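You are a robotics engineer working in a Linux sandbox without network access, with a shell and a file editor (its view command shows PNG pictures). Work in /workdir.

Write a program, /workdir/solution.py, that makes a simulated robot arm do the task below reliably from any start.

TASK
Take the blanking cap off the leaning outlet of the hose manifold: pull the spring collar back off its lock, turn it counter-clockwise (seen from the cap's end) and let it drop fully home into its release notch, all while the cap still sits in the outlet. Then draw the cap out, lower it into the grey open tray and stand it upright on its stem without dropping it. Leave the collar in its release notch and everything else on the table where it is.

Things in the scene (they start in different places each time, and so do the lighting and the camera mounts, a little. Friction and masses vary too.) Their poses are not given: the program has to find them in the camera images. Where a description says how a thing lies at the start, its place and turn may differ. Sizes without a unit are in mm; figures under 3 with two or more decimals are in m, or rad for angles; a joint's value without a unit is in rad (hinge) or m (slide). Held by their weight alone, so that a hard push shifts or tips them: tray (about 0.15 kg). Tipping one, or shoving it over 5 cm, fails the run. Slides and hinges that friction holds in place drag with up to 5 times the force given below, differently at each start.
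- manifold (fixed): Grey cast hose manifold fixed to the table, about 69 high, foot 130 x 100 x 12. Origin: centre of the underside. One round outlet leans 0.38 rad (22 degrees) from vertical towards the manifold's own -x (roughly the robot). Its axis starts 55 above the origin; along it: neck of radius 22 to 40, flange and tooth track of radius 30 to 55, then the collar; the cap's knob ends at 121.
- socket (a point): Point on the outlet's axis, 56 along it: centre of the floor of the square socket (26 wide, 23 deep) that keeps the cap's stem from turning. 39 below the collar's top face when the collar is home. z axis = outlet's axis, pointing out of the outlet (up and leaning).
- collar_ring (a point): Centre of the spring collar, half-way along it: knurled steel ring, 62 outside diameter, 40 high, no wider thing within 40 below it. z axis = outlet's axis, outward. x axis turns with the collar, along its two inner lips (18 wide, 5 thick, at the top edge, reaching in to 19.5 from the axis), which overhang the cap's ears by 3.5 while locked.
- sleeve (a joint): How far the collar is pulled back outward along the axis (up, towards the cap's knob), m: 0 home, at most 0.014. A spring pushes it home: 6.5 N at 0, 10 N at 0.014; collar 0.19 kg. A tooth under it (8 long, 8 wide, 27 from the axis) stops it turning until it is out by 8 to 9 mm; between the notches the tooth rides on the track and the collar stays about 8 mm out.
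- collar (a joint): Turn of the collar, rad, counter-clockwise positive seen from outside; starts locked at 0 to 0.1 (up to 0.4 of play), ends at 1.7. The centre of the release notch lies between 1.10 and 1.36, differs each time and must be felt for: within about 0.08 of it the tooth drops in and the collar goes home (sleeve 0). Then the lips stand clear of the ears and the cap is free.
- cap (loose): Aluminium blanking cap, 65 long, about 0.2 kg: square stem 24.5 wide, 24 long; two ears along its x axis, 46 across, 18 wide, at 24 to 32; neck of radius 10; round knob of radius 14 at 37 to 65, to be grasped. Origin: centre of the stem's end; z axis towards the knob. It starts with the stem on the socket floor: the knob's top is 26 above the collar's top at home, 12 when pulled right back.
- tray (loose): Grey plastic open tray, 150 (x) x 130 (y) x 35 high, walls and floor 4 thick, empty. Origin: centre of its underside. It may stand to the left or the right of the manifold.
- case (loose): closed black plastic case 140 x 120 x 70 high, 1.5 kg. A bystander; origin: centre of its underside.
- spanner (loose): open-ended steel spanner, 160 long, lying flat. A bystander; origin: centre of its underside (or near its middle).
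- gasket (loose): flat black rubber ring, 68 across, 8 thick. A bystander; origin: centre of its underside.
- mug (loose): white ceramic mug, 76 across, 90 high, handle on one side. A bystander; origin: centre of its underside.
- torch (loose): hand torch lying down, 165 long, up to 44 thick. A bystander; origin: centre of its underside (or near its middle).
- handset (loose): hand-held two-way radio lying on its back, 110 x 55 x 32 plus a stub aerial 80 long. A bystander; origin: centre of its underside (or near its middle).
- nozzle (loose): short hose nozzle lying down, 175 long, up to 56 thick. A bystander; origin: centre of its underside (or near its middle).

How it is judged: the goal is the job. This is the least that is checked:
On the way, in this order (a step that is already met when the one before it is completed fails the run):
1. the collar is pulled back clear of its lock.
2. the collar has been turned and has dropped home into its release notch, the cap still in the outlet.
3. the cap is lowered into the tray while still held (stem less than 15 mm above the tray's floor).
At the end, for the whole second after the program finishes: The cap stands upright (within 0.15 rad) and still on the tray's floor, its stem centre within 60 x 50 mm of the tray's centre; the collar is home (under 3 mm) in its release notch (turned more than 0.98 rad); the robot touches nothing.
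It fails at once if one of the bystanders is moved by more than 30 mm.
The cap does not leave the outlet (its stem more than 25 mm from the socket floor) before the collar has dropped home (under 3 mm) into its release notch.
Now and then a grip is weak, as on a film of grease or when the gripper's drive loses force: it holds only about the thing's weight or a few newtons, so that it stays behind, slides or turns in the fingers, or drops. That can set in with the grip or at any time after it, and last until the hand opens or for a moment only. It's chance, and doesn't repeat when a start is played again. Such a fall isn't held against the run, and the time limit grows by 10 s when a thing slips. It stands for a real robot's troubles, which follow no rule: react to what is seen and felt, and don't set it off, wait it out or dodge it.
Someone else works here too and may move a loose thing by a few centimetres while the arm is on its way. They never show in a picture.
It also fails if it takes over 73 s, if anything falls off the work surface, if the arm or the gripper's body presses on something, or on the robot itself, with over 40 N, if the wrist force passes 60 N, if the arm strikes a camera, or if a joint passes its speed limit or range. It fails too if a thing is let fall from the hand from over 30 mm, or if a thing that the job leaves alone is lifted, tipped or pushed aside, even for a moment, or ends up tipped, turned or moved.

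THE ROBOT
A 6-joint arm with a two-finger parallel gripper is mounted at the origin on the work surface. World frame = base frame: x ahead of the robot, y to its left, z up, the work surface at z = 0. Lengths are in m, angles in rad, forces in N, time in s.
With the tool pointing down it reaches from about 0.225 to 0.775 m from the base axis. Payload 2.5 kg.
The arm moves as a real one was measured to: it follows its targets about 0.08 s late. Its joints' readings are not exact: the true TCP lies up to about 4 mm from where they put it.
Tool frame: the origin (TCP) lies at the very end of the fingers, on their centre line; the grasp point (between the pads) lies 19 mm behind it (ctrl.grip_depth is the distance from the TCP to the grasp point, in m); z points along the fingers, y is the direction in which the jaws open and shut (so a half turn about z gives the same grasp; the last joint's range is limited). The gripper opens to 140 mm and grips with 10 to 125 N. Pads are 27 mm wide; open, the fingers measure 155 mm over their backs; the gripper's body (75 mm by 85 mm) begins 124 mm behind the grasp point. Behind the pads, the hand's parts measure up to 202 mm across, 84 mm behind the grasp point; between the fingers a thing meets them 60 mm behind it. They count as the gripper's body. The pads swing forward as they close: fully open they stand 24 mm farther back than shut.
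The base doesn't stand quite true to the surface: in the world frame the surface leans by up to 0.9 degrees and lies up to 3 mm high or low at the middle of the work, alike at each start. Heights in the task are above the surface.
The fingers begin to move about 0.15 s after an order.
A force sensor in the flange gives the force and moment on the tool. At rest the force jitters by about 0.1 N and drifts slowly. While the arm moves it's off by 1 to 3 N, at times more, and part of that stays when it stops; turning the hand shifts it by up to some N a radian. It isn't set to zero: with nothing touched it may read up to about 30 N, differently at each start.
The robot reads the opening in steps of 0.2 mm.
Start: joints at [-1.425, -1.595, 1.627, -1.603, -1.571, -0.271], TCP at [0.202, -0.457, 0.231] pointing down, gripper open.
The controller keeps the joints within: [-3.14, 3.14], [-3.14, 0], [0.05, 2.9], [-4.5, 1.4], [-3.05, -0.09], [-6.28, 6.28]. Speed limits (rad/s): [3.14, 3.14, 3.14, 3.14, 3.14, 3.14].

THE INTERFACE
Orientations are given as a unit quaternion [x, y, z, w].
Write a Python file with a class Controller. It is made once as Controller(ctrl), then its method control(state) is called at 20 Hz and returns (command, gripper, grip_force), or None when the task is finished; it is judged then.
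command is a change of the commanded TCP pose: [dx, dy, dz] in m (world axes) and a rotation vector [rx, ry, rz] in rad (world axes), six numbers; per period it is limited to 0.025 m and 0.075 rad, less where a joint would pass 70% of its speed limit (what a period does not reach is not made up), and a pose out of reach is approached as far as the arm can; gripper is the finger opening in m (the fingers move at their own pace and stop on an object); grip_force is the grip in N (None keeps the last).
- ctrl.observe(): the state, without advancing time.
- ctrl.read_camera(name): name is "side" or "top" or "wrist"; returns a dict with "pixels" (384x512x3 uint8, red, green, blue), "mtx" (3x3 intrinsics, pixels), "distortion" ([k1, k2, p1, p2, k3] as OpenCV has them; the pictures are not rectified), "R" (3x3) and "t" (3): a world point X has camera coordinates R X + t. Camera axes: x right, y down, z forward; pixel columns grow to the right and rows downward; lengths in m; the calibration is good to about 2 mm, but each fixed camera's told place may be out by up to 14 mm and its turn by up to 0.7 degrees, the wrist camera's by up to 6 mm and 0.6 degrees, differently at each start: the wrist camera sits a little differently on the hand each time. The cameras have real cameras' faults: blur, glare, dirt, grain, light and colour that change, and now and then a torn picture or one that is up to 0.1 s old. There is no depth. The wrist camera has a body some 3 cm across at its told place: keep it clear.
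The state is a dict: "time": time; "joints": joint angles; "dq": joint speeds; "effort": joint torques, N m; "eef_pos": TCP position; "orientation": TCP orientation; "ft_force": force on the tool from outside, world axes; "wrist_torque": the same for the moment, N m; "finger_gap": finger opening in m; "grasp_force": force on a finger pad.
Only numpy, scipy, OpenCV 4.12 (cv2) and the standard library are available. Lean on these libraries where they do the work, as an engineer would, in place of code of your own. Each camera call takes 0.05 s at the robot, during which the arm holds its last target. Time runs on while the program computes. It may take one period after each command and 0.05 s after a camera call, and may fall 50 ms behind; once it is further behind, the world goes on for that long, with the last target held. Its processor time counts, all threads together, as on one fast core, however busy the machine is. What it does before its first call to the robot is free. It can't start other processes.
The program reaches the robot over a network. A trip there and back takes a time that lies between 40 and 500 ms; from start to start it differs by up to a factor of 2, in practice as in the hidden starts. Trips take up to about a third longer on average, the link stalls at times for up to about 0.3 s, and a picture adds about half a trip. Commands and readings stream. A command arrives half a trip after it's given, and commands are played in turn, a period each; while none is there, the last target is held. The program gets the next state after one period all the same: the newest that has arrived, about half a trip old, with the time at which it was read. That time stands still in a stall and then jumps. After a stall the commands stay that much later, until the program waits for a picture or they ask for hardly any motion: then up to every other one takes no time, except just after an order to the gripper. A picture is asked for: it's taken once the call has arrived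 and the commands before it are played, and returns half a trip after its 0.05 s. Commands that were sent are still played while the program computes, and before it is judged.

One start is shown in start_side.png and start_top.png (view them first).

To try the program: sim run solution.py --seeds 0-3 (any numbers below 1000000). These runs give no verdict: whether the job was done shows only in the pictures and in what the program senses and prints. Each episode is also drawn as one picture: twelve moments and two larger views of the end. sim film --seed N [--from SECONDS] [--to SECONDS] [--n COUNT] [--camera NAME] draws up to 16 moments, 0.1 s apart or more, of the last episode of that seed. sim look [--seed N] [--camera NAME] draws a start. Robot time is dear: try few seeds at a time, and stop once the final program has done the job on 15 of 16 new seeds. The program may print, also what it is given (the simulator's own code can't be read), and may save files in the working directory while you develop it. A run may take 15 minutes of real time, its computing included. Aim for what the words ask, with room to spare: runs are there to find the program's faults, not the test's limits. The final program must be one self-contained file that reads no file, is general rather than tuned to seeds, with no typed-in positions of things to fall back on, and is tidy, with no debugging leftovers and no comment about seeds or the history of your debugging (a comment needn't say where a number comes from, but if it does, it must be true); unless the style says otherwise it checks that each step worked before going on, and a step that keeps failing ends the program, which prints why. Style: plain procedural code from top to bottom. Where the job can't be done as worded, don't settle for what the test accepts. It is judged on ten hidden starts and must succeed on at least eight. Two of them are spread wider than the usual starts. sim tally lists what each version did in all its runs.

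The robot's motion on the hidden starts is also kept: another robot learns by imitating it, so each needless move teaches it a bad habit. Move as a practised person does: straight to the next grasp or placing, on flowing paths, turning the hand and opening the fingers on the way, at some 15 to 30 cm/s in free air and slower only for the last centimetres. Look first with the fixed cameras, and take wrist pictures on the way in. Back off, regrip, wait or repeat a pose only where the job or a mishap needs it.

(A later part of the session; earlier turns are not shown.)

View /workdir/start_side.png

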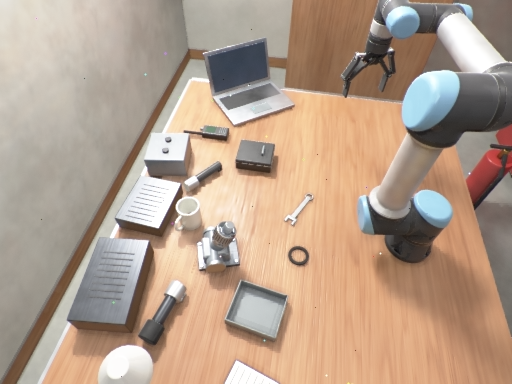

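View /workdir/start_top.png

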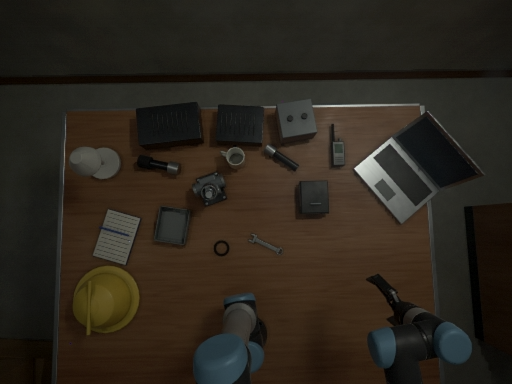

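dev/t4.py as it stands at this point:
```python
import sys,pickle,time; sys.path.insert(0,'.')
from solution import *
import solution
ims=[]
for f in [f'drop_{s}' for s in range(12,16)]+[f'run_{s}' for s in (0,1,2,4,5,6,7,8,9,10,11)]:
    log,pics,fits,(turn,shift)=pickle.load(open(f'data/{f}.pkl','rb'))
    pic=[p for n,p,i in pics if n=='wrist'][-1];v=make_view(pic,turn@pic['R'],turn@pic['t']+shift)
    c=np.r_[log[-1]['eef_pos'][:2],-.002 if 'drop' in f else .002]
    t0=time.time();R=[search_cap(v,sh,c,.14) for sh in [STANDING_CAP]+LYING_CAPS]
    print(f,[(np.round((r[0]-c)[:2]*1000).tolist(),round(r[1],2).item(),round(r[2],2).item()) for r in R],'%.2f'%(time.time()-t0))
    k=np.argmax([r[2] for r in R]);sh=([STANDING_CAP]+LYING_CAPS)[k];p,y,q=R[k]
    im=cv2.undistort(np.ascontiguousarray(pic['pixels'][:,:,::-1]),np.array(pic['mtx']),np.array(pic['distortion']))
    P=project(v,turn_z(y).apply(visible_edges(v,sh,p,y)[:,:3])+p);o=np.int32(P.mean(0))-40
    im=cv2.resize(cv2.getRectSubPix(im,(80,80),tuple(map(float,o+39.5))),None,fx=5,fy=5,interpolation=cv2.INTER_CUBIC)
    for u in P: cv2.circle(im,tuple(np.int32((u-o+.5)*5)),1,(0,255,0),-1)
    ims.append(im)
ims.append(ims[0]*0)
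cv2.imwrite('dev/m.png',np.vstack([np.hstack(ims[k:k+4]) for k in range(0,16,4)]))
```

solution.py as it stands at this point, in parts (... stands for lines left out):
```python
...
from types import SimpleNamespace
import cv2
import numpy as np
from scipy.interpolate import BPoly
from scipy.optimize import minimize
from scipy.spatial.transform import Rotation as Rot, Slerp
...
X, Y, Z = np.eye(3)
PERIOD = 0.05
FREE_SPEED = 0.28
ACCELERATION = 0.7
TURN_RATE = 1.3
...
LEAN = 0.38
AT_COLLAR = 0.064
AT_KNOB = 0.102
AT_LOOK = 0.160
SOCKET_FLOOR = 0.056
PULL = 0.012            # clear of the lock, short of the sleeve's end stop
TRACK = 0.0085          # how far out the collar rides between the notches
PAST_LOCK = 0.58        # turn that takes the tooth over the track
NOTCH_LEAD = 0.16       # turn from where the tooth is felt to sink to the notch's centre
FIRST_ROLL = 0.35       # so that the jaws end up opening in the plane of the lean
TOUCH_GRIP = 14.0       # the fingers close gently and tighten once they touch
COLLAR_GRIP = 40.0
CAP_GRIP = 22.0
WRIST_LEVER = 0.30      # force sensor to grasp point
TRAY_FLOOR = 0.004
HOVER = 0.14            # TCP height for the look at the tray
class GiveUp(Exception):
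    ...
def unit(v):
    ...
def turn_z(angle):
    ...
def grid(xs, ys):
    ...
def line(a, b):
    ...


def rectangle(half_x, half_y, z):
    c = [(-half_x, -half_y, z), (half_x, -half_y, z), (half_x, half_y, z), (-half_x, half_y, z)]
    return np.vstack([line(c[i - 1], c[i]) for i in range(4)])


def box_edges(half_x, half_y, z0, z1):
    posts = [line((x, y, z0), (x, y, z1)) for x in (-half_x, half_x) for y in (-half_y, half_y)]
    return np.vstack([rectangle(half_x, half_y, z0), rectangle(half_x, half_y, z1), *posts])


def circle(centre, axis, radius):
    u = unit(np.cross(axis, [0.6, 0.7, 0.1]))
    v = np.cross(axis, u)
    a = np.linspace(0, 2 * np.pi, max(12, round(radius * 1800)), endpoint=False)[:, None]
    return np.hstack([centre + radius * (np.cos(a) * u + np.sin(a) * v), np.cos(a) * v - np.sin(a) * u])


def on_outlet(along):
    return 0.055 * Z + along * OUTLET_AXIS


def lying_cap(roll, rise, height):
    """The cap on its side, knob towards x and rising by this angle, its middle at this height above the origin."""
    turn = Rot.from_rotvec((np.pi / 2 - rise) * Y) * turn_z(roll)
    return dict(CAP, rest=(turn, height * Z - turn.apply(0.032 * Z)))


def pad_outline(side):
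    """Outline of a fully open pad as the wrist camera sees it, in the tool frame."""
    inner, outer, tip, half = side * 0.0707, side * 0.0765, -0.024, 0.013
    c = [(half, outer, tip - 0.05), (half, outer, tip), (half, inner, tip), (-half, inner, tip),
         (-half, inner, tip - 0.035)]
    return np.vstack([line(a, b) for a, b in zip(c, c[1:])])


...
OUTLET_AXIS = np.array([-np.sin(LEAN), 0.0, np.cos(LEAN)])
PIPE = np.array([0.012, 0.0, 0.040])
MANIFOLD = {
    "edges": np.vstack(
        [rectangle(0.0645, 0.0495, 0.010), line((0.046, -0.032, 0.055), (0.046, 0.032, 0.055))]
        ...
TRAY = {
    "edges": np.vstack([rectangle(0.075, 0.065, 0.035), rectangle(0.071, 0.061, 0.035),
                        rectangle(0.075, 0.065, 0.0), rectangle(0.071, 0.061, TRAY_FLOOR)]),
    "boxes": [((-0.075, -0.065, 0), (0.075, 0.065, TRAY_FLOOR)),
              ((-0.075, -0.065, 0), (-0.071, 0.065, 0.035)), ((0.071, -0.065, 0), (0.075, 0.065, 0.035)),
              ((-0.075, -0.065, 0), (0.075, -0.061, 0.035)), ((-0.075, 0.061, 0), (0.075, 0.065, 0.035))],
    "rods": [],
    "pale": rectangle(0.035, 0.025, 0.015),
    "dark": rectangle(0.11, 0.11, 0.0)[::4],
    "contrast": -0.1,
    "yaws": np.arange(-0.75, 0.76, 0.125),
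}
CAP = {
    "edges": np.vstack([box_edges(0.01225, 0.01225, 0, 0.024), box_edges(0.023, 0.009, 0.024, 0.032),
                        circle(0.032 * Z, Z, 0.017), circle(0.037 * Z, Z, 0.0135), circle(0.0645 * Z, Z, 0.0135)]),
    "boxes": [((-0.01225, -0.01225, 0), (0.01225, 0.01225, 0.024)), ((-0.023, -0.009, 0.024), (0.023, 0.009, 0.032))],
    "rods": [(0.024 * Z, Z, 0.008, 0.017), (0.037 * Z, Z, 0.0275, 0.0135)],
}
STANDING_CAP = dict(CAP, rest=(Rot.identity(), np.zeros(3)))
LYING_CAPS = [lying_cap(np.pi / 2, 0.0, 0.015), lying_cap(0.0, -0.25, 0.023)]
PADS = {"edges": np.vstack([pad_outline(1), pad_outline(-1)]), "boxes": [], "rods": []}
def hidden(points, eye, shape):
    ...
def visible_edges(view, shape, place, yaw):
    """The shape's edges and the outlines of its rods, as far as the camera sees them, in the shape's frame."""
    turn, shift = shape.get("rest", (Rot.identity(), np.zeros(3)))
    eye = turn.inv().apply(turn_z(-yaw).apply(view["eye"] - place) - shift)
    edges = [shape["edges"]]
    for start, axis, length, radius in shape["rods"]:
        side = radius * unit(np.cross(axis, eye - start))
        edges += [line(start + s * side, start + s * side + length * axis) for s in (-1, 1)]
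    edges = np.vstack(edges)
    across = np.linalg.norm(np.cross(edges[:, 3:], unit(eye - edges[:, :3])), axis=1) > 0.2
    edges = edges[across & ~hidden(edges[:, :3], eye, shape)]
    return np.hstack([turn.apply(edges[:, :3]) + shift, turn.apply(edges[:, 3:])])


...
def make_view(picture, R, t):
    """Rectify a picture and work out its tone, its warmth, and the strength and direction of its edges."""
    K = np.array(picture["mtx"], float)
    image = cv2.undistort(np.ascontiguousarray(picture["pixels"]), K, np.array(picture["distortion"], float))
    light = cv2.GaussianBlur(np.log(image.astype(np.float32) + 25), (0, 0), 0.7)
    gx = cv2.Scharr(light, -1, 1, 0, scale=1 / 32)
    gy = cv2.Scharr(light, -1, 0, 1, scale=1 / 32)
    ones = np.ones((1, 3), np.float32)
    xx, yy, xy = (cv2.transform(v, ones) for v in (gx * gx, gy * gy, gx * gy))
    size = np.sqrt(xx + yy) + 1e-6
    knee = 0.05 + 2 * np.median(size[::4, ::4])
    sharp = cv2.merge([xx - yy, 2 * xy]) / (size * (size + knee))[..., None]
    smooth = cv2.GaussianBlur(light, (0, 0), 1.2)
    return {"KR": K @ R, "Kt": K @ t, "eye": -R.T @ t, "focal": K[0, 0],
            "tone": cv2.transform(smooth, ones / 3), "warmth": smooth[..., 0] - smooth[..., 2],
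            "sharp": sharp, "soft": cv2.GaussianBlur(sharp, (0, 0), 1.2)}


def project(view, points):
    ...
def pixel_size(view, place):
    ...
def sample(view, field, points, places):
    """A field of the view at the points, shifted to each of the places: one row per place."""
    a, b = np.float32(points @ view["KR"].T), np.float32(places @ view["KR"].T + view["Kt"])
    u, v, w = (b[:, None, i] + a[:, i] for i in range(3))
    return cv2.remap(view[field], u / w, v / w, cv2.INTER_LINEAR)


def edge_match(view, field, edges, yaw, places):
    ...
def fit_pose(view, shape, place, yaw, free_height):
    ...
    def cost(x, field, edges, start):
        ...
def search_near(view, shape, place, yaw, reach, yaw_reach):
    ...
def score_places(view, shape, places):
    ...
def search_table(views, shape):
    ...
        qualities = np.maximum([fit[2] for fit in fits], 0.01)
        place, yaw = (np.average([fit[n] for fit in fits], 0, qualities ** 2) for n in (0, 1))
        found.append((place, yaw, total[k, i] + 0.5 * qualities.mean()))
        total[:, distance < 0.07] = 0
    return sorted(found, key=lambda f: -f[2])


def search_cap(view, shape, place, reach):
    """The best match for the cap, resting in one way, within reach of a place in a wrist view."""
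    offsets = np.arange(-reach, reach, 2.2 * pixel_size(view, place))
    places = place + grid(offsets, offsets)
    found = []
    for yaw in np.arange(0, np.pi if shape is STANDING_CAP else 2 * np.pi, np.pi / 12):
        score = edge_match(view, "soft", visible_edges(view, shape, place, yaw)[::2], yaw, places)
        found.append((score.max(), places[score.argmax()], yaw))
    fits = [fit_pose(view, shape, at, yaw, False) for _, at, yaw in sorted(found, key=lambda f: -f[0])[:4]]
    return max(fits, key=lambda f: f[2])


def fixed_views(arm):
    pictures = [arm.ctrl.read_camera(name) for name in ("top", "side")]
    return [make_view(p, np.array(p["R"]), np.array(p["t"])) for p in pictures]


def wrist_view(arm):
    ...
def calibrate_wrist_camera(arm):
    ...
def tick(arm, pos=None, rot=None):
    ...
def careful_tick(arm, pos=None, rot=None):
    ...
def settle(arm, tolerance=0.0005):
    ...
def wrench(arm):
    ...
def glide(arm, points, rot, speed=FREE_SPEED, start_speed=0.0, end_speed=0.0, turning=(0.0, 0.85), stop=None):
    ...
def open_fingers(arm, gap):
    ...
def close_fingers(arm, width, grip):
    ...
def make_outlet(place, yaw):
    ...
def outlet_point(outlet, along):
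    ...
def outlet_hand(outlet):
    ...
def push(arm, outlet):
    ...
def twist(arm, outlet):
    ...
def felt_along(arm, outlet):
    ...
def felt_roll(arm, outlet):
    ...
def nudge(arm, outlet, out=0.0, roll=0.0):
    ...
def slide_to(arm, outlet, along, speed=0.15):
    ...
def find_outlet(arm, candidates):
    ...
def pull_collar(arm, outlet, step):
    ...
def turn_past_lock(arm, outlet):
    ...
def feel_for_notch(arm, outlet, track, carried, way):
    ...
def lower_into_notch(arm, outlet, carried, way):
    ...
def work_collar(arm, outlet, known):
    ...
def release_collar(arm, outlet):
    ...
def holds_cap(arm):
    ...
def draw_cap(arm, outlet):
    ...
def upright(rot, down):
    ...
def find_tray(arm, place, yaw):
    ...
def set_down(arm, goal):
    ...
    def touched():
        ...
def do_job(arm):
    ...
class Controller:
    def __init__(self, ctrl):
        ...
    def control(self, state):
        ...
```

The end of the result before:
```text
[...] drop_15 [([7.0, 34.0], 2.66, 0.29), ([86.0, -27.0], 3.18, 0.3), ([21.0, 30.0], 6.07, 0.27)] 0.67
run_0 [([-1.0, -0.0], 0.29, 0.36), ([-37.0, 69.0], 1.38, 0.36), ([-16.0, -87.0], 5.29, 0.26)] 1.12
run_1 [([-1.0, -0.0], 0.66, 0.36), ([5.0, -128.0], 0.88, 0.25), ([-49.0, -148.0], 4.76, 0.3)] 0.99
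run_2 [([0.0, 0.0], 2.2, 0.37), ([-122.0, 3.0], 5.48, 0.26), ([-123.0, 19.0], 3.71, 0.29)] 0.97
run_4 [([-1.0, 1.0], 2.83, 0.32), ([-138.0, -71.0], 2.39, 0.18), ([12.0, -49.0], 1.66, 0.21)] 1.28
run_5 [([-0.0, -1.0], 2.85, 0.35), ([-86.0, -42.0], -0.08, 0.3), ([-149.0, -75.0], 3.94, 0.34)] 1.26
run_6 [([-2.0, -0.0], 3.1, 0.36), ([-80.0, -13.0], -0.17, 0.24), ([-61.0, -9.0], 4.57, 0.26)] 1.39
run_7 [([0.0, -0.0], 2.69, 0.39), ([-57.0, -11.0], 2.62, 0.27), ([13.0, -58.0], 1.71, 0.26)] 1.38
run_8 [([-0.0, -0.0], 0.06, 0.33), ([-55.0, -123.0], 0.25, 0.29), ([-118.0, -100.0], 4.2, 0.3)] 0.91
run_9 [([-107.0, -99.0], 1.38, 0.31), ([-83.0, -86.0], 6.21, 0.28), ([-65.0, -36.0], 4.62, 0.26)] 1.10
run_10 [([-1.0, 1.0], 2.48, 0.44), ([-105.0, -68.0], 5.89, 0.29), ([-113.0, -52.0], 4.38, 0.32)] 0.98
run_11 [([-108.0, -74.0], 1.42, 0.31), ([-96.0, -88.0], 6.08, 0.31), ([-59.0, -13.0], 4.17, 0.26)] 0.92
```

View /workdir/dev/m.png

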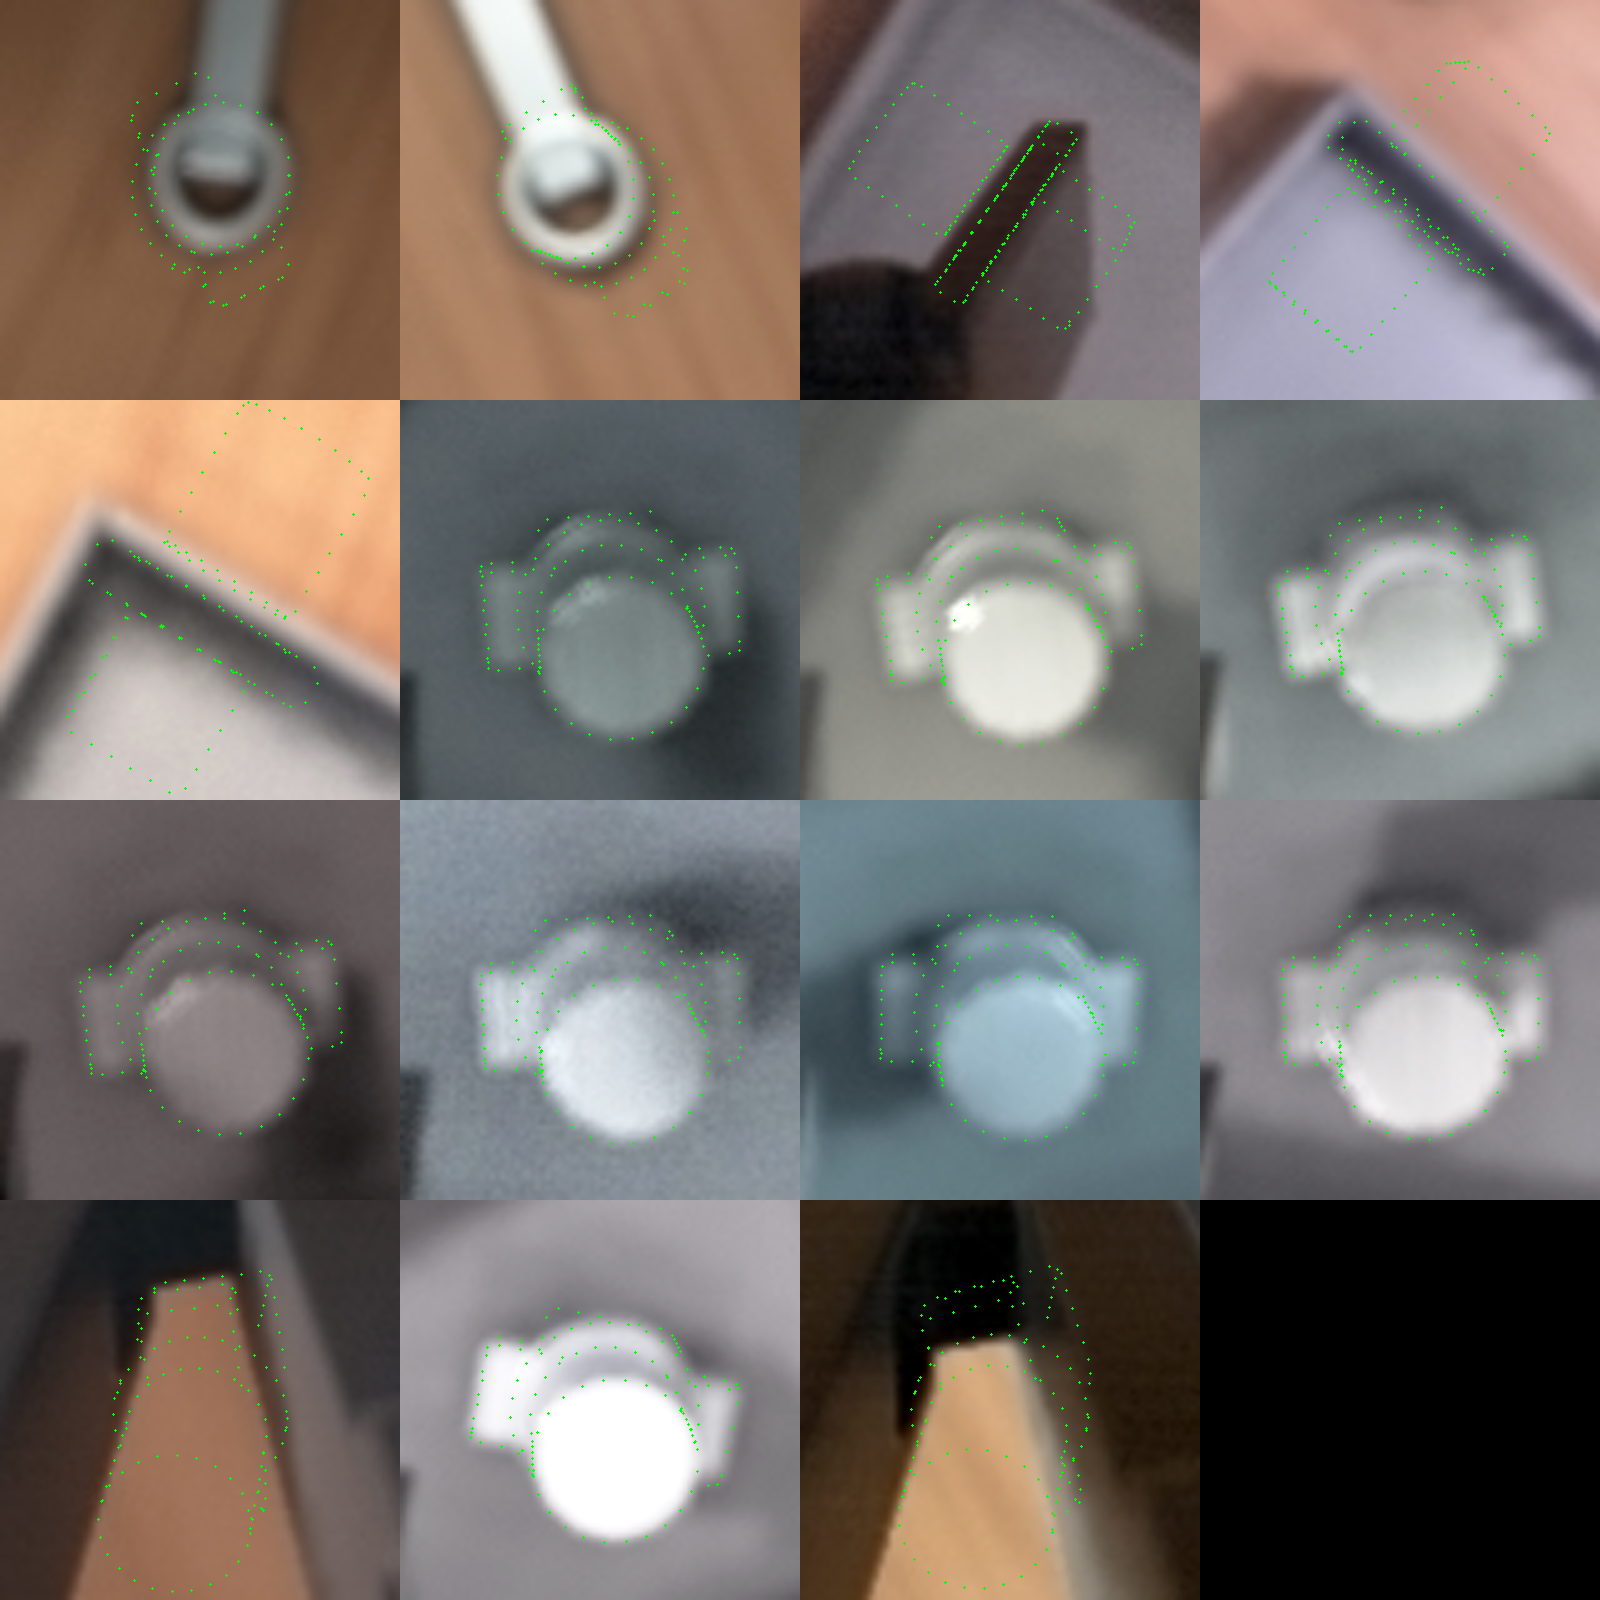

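```bash
cd /workdir; python3 - <<'E'
s=open('solution.py').read()
def rep(a,b):
    global s
    assert s.count(a)==1,a
    s=s.replace(a,b)
def cut(a,b,new=''):
    global s
    i=s.index(a);j=s.index(b,i);s=s[:i]+new+s[j:]
cut('CAP = {','PADS = {','''
# The cap is known by its outline. It is made of convex parts, and rests in one of these ways.
CAP_PARTS = [np.vstack([rectangle(half_x, half_y, z)[:, :3] for z in span])
             for half_x, half_y, span in ((0.01225, 0.01225, (0, 0.024)), (0.023, 0.009, (0.024, 0.032)))]
CAP_PARTS += [np.vstack([circle(z * Z, Z, radius)[:, :3] for z in span])
              for radius, span in ((0.017, (0.024, 0.032)), (0.010, (0.032, 0.037)), (0.014, (0.037, 0.065)))]
STANDING = resting(0.0, np.pi / 2, 0.032)
LYING = [resting(np.pi / 2, 0.0, 0.015), resting(0.0, -0.25, 0.023), resting(1.0, -0.1, 0.019), resting(-1.0, -0.1, 0.019)]
''')
cut('def box_edges','def circle(')
cut('def lying_cap','def pad_outline','''def resting(roll, rise, height):
    """A way the cap rests: rolled about its axis, which rises towards x by an angle, with its middle at a height."""
    turn = Rot.from_rotvec((np.pi / 2 - rise) * Y) * turn_z(roll)
    return SimpleNamespace(turn=turn, stem=height * Z - turn.apply(0.032 * Z))


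''')
rep('''    turn, shift = shape.get("rest", (Rot.identity(), np.zeros(3)))
    eye = turn.inv().apply(turn_z(-yaw).apply(view["eye"] - place) - shift)
''','''    eye = turn_z(-yaw).apply(view["eye"] - place)
''')
rep('''    edges = edges[across & ~hidden(edges[:, :3], eye, shape)]
    return np.hstack([turn.apply(edges[:, :3]) + shift, turn.apply(edges[:, 3:])])''','''    return edges[across & ~hidden(edges[:, :3], eye, shape)]''')
cut('def search_cap','def fixed_views','''def cap_outline(view, rest, place, yaw):
    """Pairs of points just inside and just outside the cap's outline, as offsets from its place."""
    cell, level, eye = 0.0005, 0.02, view["eye"] - place
    mask = np.zeros((300, 300), np.uint8)
    for part in CAP_PARTS:
        rays = turn_z(yaw).apply(rest.turn.apply(part) + rest.stem) - eye
        flat = eye[:2] + rays[:, :2] * (level - eye[2]) / rays[:, 2:]
        cv2.fillConvexPoly(mask, cv2.convexHull(np.int32(np.round(flat / cell + 150))), 1)
    ring = max(cv2.findContours(mask, cv2.RETR_EXTERNAL, cv2.CHAIN_APPROX_NONE)[0], key=len)[:, 0]
    dx, dy = unit(np.roll(ring, -4, 0) - np.roll(ring, 4, 0)).T
    points = np.c_[(ring - 150) * cell, np.full(len(ring), level)][::8]
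    outward = np.c_[-dy, dx, 0 * dx][::8] * 1.8 * pixel_size(view, place)
    return points - outward, points + outward


def match_cap(view, rest, place, yaws, reach, step):
    """The place and yaw, near a place, at which most of the cap's outline is paler inside than outside."""
    offsets = np.arange(-reach, reach + 1e-9, step * pixel_size(view, place))
    places = place + grid(offsets, offsets)
    found = []
    for yaw in yaws:
        inside, outside = (sample(view, "paleness", points, places) for points in cap_outline(view, rest, place, yaw))
        score = np.clip((inside - outside) / 0.25, -1, 1).mean(1)
        found.append(SimpleNamespace(place=places[score.argmax()], yaw=yaw, quality=score.max(), rest=rest))
    return sorted(found, key=lambda cap: -cap.quality)


def search_cap(view, rests, place, reach):
    """The best match for the cap within reach of a place in a wrist view."""
    rough = [cap for rest in rests[:2] for cap in match_cap(view, rest, place, np.arange(0, 6.28, 0.26), reach, 2.2)[:3]]
    fine = [match_cap(view, rest, cap.place, cap.yaw + np.arange(-0.18, 0.19, 0.06), 0.005, 0.7)[0]
            for cap in rough for rest in rests]
    return max(fine, key=lambda cap: cap.quality)


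''')
rep('''    return {"KR": K @ R, "Kt": K @ t, "eye": -R.T @ t, "focal": K[0, 0],
            "tone": cv2.transform(smooth, ones / 3), "warmth": smooth[..., 0] - smooth[..., 2],
''','''    tone, warmth = cv2.transform(smooth, ones / 3), smooth[..., 0] - smooth[..., 2]
    return {"KR": K @ R, "Kt": K @ t, "eye": -R.T @ t, "focal": K[0, 0],
            "tone": tone, "warmth": warmth, "paleness": tone - 1.5 * warmth,
''')
open('solution.py','w').write(s)
s=open('dev/t4.py').read()
s=s[:s.index("    t0=time")]+'''    t0=time.time();R=[search_cap(v,sh,c,.14) for sh in ([STANDING],LYING)];t=time.time()-t0
    loc=search_cap(v,[STANDING],c,.008)
    print(f,[(np.round((r.place-c)[:2]*1000).tolist(),round(r.yaw,2).item(),round(float(r.quality),2),([STANDING]+LYING).index(r.rest) if 0 else [x is r.rest for x in [STANDING]+LYING].index(True)) for r in R],'local %.2f t %.2f'%(loc.quality,t))
    r=max(R,key=lambda r:r.quality)
    im=cv2.undistort(np.ascontiguousarray(pic['pixels'][:,:,::-1]),np.array(pic['mtx']),np.array(pic['distortion']))
    P=project(v,np.vstack(cap_outline(v,r.rest,r.place,r.yaw))+r.place);o=np.int32(P.mean(0))-40
'''+s[s.index("    im=cv2.resize"):]
open('dev/t4.py','w').write(s)
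E
OMP_NUM_THREADS=1 python3 dev/t4.py
```

View /workdir/dev/m.png

```text
drop_12 [([84.0, 9.0], 0.98, 0.83, 0), ([101.0, 5.0], 0.18, 1.0, 4)] local 0.26 t 1.04
drop_13 [([22.0, -6.0], 2.66, 0.85, 0), ([30.0, -15.0], 5.54, 0.98, 1)] local 0.53 t 0.83
drop_14 [([31.0, -1.0], 1.44, 0.68, 0), ([32.0, -7.0], 4.62, 0.8, 2)] local 0.19 t 1.12
drop_15 [([10.0, 31.0], 2.72, 0.87, 0), ([20.0, 29.0], 6.1, 0.89, 2)] local 0.29 t 1.14
run_0 [([-1.0, -1.0], 3.46, 0.84, 0), ([143.0, -38.0], 2.34, 0.62, 3)] local 0.84 t 1.75
run_1 [([57.0, 41.0], 0.72, 0.4, 0), ([-42.0, -30.0], 4.74, 0.6, 2)] local 0.65 t 1.75
run_2 [([0.0, -0.0], 2.26, 0.76, 0), ([66.0, -122.0], 5.06, 0.53, 2)] local 0.77 t 1.38
run_4 [([-0.0, 1.0], 5.98, 0.82, 0), ([-109.0, -86.0], 4.68, 0.68, 2)] local 0.83 t 1.43
run_5 [([-0.0, -1.0], 5.98, 0.74, 0), ([47.0, -134.0], 4.74, 0.62, 2)] local 0.73 t 1.23
run_6 [([-1.0, 0.0], 6.24, 0.61, 0), ([56.0, 40.0], 6.1, 0.58, 2)] local 0.63 t 1.25
run_7 [([0.0, -0.0], 2.72, 0.64, 0), ([-138.0, -114.0], 4.42, 0.59, 2)] local 0.64 t 1.25
run_8 [([-0.0, -0.0], 3.24, 0.79, 0), ([-65.0, -144.0], 5.0, 0.63, 4)] local 0.79 t 1.39
run_9 [([-31.0, -37.0], 4.74, 0.48, 0), ([71.0, 135.0], 2.74, 0.49, 2)] local 0.47 t 1.39
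run_10 [([-1.0, 1.0], 2.52, 0.97, 0), ([-65.0, 32.0], 4.62, 0.6, 4)] local 0.97 t 1.52
run_11 [([-117.0, -86.0], 0.4, 0.6, 0), ([-136.0, -134.0], 2.8, 0.73, 3)] local 0.49 t 1.74
```

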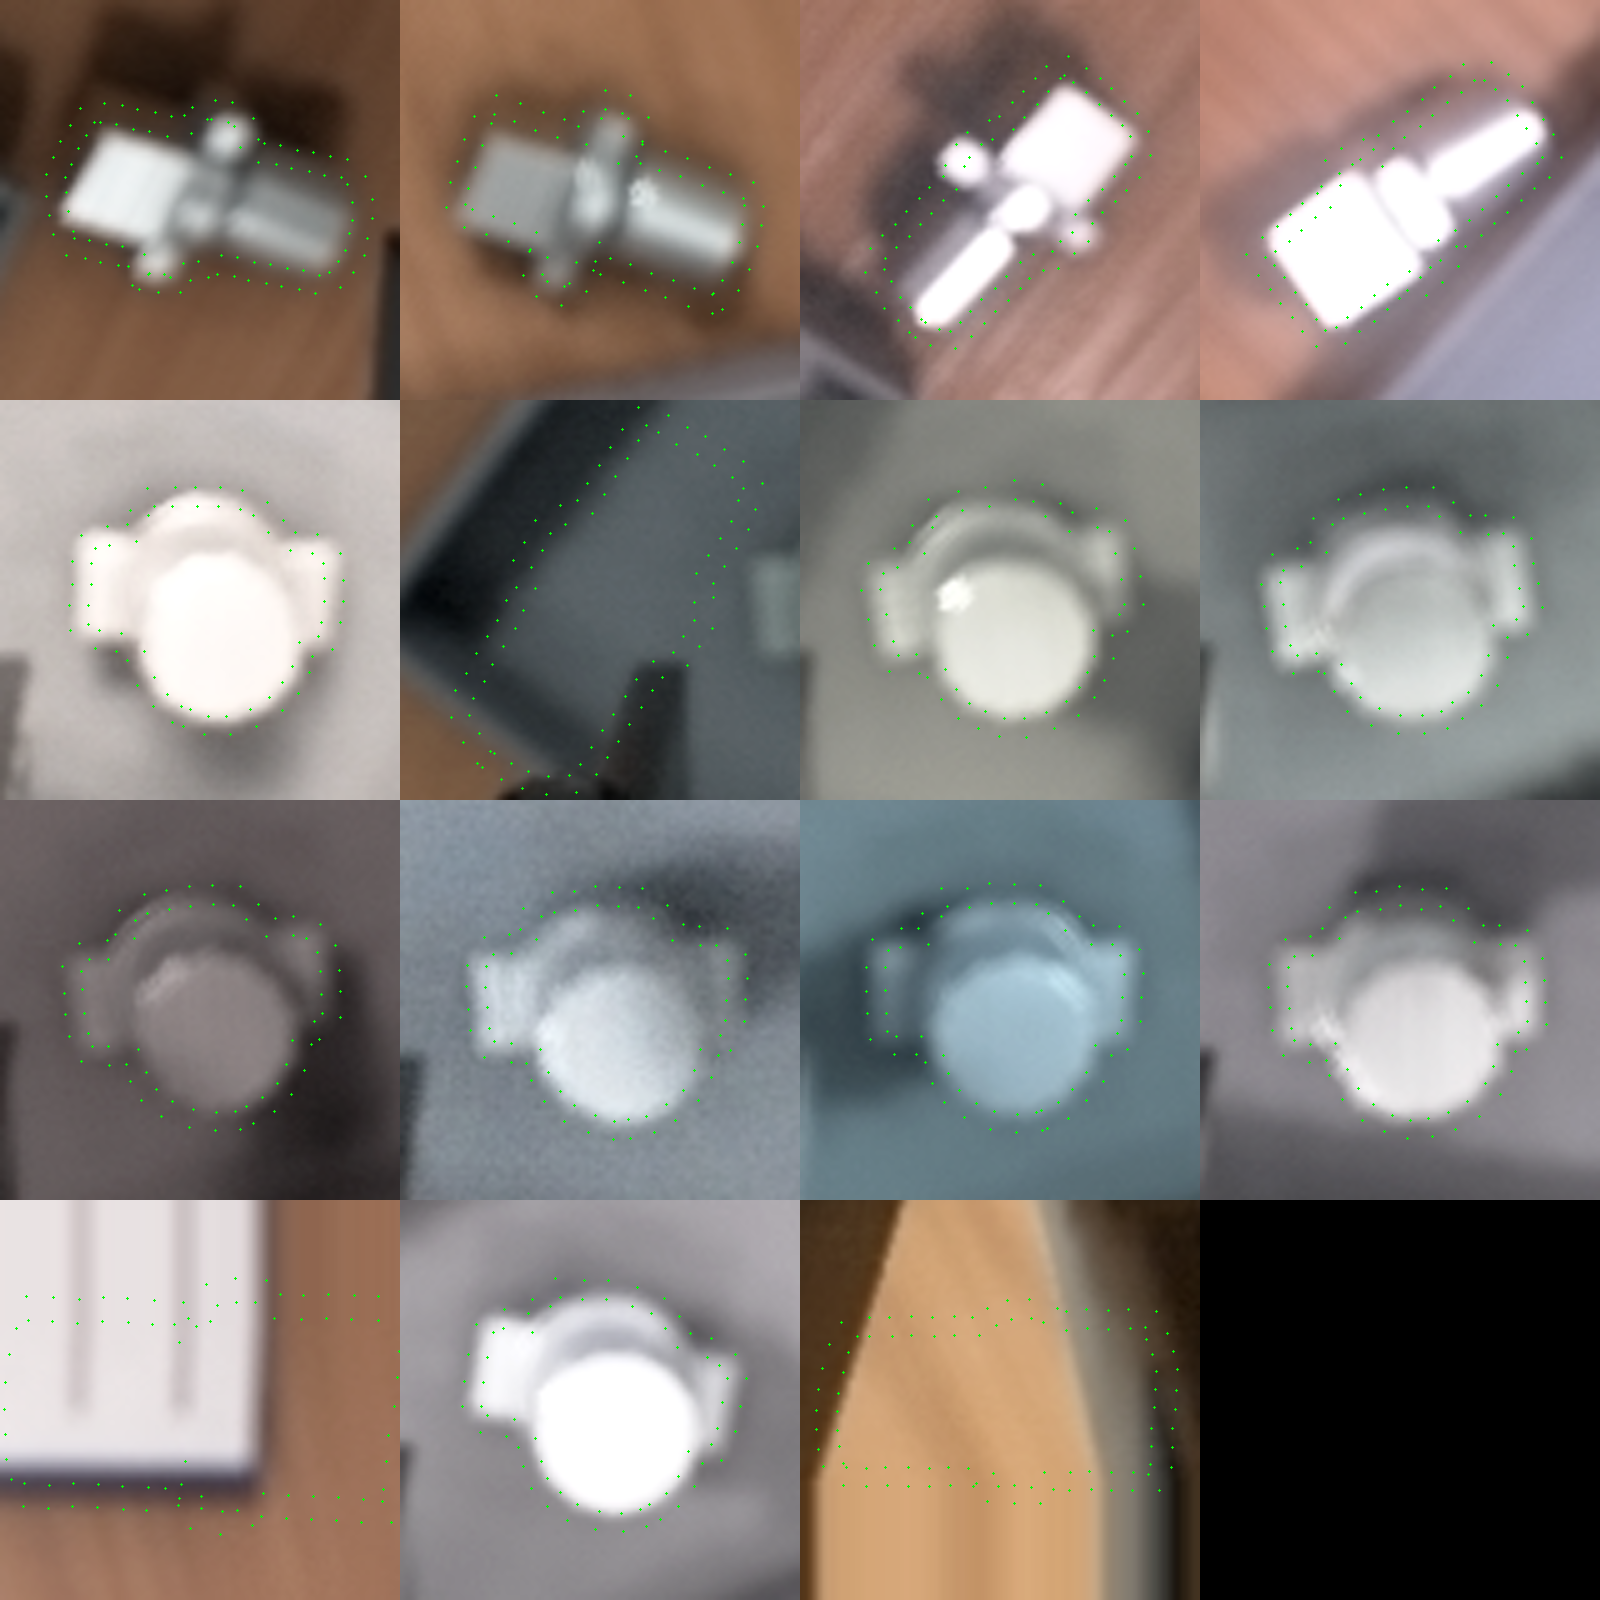

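```bash
cd /workdir; python3 - <<'E'
s=open('solution.py').read()
def rep(a,b):
    global s
    assert s.count(a)==1,a
    s=s.replace(a,b)
rep('u / w, v / w, cv2.INTER_LINEAR)','u / w, v / w, cv2.INTER_LINEAR, borderMode=cv2.BORDER_REPLICATE)')
rep('''        score = np.clip((inside - outside) / 0.25, -1, 1).mean(1)
''','''        score = ((inside - outside) / (np.abs(inside - outside) + 0.1)).mean(1) - wooden
''')
rep('''    found = []
    for yaw in yaws:
''','''    warmth = sample(view, "warmth", circle(0.025 * Z, Z, 0.008)[:, :3], places).mean(1)
    wooden = np.clip(warmth - np.percentile(view["warmth"][::8, ::8], 70) + 0.25, 0, 0.3)
    found = []
    for yaw in yaws:
''')
rep('"paleness": tone - 1.5 * warmth','"paleness": tone - 2 * warmth')
open('solution.py','w').write(s)
s=open('dev/t4.py').read()
s=s.replace("    r=max(R,","    print('     flip',[round(float(match_cap(v,x,R[1].place,R[1].yaw+k+np.arange(-.18,.19,.06),.012,.7)[0].quality),2) for k in (0,np.pi) for x in LYING], 'near %.2f'%search_cap(v,LYING,c,.05).quality)\n    r=max(R,")
s=s.replace("    ims.append(im)","    cv2.circle(im,tuple(np.int32((project(v,r.place+turn_z(r.yaw).apply(r.rest.stem+r.rest.turn.apply(.055*Z)))-o+.5)*5)),6,(0,0,255),-1);ims.append(im)")
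s=s.replace("range(0,16,4)","range(0,4,4)")
open('dev/t4.py','w').write(s)
E
OMP_NUM_THREADS=1 python3 dev/t4.py
```

View /workdir/dev/m.png

```text
drop_12 [([84.0, 9.0], 1.04, 0.74, 0), ([101.0, 6.0], 0.18, 0.86, 4)] local 0.22 t 0.85
     flip [0.84, 0.84, 0.83, 0.85, 0.69, 0.77, 0.72, 0.67] near 0.41
drop_13 [([23.0, -6.0], 2.66, 0.75, 0), ([29.0, -15.0], 5.66, 0.82, 4)] local 0.49 t 1.15
     flip [0.82, 0.82, 0.8, 0.82, 0.64, 0.68, 0.59, 0.59] near 0.82
drop_14 [([27.0, 8.0], 3.76, 0.65, 0), ([34.0, -8.0], 4.68, 0.72, 3)] local 0.28 t 0.83
     flip [0.7, 0.72, 0.72, 0.67, 0.58, 0.63, 0.55, 0.57] near 0.72
drop_15 [([10.0, 32.0], 5.72, 0.71, 0), ([20.0, 29.0], 6.06, 0.73, 2)] local 0.26 t 0.98
     flip [0.54, 0.73, 0.59, 0.62, 0.52, 0.72, 0.51, 0.48] near 0.74
run_0 [([-1.0, -1.0], 3.46, 0.7, 0), ([143.0, -48.0], 5.4, 0.57, 2)] local 0.70 t 1.47
     flip [0.56, 0.58, 0.58, 0.55, 0.55, 0.59, 0.58, 0.55] near 0.48
run_1 [([57.0, 41.0], 0.7, 0.38, 0), ([-42.0, -30.0], 4.68, 0.5, 2)] local 0.58 t 1.31
     flip [0.45, 0.5, 0.46, 0.45, 0.39, 0.44, 0.39, 0.4] near 0.50
run_2 [([-0.0, 0.0], 2.26, 0.64, 0), ([65.0, -121.0], 5.08, 0.57, 2)] local 0.65 t 1.43
     flip [0.45, 0.57, 0.49, 0.49, 0.42, 0.5, 0.5, 0.46] near 0.42
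run_4 [([-0.0, 1.0], 5.98, 0.66, 0), ([-111.0, -107.0], 4.48, 0.52, 2)] local 0.66 t 1.34
     flip [0.46, 0.52, 0.46, 0.47, 0.43, 0.47, 0.42, 0.41] near 0.49
run_5 [([-0.0, -1.0], 5.98, 0.65, 0), ([46.0, -137.0], 4.74, 0.56, 2)] local 0.65 t 1.41
     flip [0.47, 0.56, 0.49, 0.44, 0.41, 0.53, 0.45, 0.45] near 0.50
run_6 [([-1.0, -1.0], 6.3, 0.53, 0), ([55.0, 40.0], 6.12, 0.54, 2)] local 0.54 t 1.37
     flip [0.45, 0.54, 0.51, 0.5, 0.41, 0.51, 0.41, 0.42] near 0.49
run_7 [([0.0, -1.0], 5.86, 0.58, 0), ([133.0, -104.0], 4.08, 0.5, 2)] local 0.57 t 1.38
     flip [0.42, 0.5, 0.47, 0.4, 0.41, 0.42, 0.31, 0.46] near 0.44
run_8 [([1.0, -0.0], 0.12, 0.65, 0), ([-20.0, 55.0], 6.1, 0.49, 2)] local 0.64 t 1.76
     flip [0.37, 0.49, 0.42, 0.43, 0.39, 0.49, 0.42, 0.41] near 0.49
run_9 [([-30.0, -37.0], 4.88, 0.47, 0), ([48.0, -63.0], 5.2, 0.48, 2)] local 0.46 t 1.47
     flip [0.42, 0.47, 0.41, 0.47, 0.41, 0.44, 0.47, 0.43] near 0.44
run_10 [([-1.0, 1.0], 5.66, 0.74, 0), ([138.0, 55.0], 1.18, 0.62, 2)] local 0.74 t 1.35
     flip [0.46, 0.61, 0.46, 0.55, 0.47, 0.59, 0.53, 0.46] near 0.45
run_11 [([41.0, -85.0], 4.6, 0.52, 0), ([-110.0, -139.0], 4.42, 0.61, 2)] local 0.43 t 1.37
     flip [0.52, 0.61, 0.47, 0.51, 0.5, 0.6, 0.53, 0.53] near 0.50
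```

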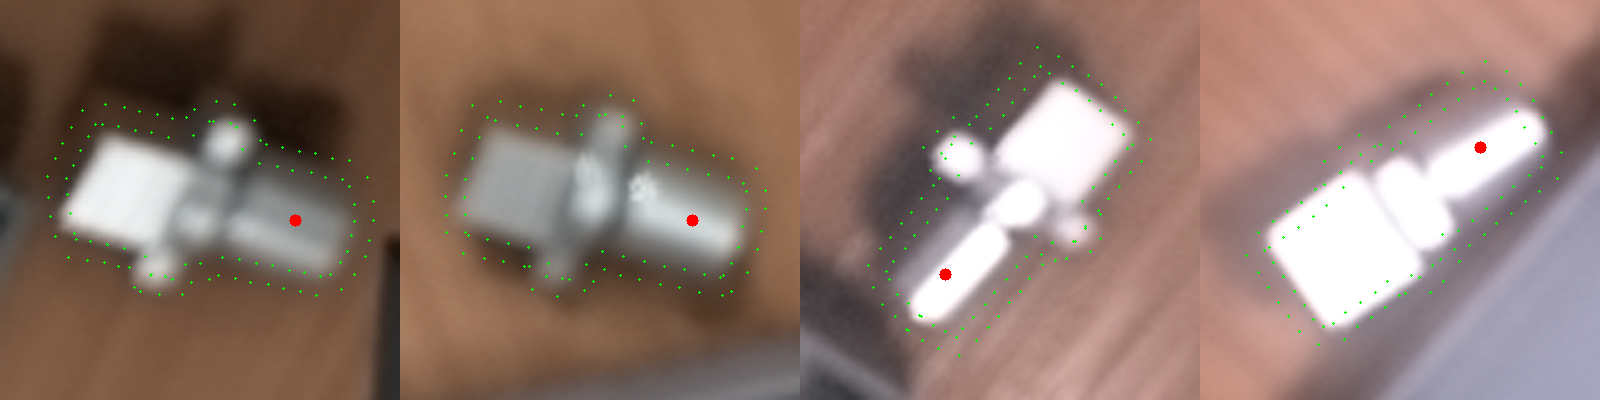

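```bash
cd /workdir; python3 - <<'E'
s=open('solution.py').read()
def rep(a,b):
    global s
    assert s.count(a)==1,a
    s=s.replace(a,b)
rep('''    points = np.c_[(ring - 150) * cell, np.full(len(ring), level)][::8]
    outward = np.c_[-dy, dx, 0 * dx][::8] * 1.8 * pixel_size(view, place)
''','''    some = np.arange(48) * len(ring) // 48
    points = np.c_[(ring - 150) * cell, np.full(len(ring), level)][some]
    outward = np.c_[-dy, dx, 0 * dx][some] * 1.8 * pixel_size(view, place)
''')
rep('''        score = ((inside - outside) / (np.abs(inside - outside) + 0.1)).mean(1) - wooden
''','''        sectors = ((inside - outside) / (np.abs(inside - outside) + 0.1)).reshape(-1, 8, 6).mean(2)
        score = np.sort(sectors, 1)[:, :5].mean(1) - wooden
''')
rep("at which most of the cap's outline is paler inside than outside","at which the cap's outline is paler inside than outside all round")
rep("LYING = [resting(np.pi / 2, 0.0, 0.015), resting(0.0, -0.25, 0.023), resting(1.0, -0.1, 0.019), resting(-1.0, -0.1, 0.019)]","LYING = [resting(np.pi / 2, 0.0, 0.014), resting(0.0, -0.25, 0.023)]")
rep("rests[:2]","rests")
open('solution.py','w').write(s)
E
OMP_NUM_THREADS=1 python3 dev/t4.py
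```

```text
drop_12 [([84.0, 8.0], 0.98, 0.68, 0), ([102.0, 7.0], 0.12, 0.83, 1)] local -0.00 t 1.38
     flip [0.83, 0.82, 0.61, 0.7] near 0.22
drop_13 [([23.0, -6.0], 2.66, 0.7, 0), ([30.0, -16.0], 5.6, 0.82, 1)] local 0.35 t 1.29
     flip [0.82, 0.8, 0.53, 0.58] near 0.82
drop_14 [([28.0, 8.0], 3.82, 0.56, 0), ([33.0, -7.0], 4.68, 0.66, 2)] local 0.23 t 1.26
     flip [0.64, 0.66, 0.49, 0.52] near 0.66
drop_15 [([10.0, 32.0], 2.54, 0.66, 0), ([19.0, 29.0], 6.1, 0.7, 2)] local 0.07 t 1.14
     flip [0.45, 0.7, 0.37, 0.66] near 0.70
run_0 [([-1.0, -2.0], 0.32, 0.65, 0), ([138.0, -39.0], 5.46, 0.42, 2)] local 0.66 t 1.49
     flip [0.44, 0.42, 0.45, 0.48] near 0.34
run_1 [([-0.0, -1.0], 0.58, 0.52, 0), ([-41.0, -29.0], 4.68, 0.37, 2)] local 0.52 t 1.61
     flip [0.34, 0.37, 0.29, 0.33] near 0.37
run_2 [([-0.0, -0.0], 2.2, 0.62, 0), ([65.0, -121.0], 5.06, 0.5, 2)] local 0.64 t 1.61
     flip [0.34, 0.5, 0.33, 0.41] near 0.29
run_4 [([-0.0, 1.0], 5.98, 0.64, 0), ([-105.0, -111.0], 4.22, 0.41, 2)] local 0.63 t 1.58
     flip [0.4, 0.41, 0.36, 0.32] near 0.38
run_5 [([0.0, -1.0], 5.98, 0.59, 0), ([47.0, -140.0], 4.74, 0.48, 2)] local 0.60 t 1.57
     flip [0.34, 0.47, 0.35, 0.44] near 0.38
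run_6 [([-1.0, -1.0], 6.3, 0.45, 0), ([56.0, 37.0], -0.06, 0.38, 2)] local 0.45 t 1.62
     flip [0.3, 0.38, 0.25, 0.31] near 0.34
run_7 [([0.0, -1.0], 5.86, 0.54, 0), ([13.0, -16.0], 5.4, 0.36, 2)] local 0.55 t 1.74
     flip [0.29, 0.37, 0.29, 0.32] near 0.36
run_8 [([-0.0, -1.0], 0.06, 0.62, 0), ([-9.0, -13.0], 3.96, 0.42, 2)] local 0.62 t 1.49
     flip [0.36, 0.41, 0.29, 0.34] near 0.42
run_9 [([40.0, -49.0], 5.86, 0.34, 0), ([49.0, -63.0], 5.2, 0.41, 2)] local 0.35 t 1.50
     flip [0.34, 0.41, 0.33, 0.38] near 0.34
run_10 [([-1.0, 1.0], 2.54, 0.72, 0), ([138.0, 57.0], 1.12, 0.53, 2)] local 0.73 t 1.50
     flip [0.31, 0.53, 0.35, 0.45] near 0.35
run_11 [([41.0, -89.0], 4.68, 0.37, 0), ([-110.0, -140.0], 4.42, 0.56, 2)] local 0.30 t 1.54
     flip [0.45, 0.56, 0.38, 0.52] near 0.37
```

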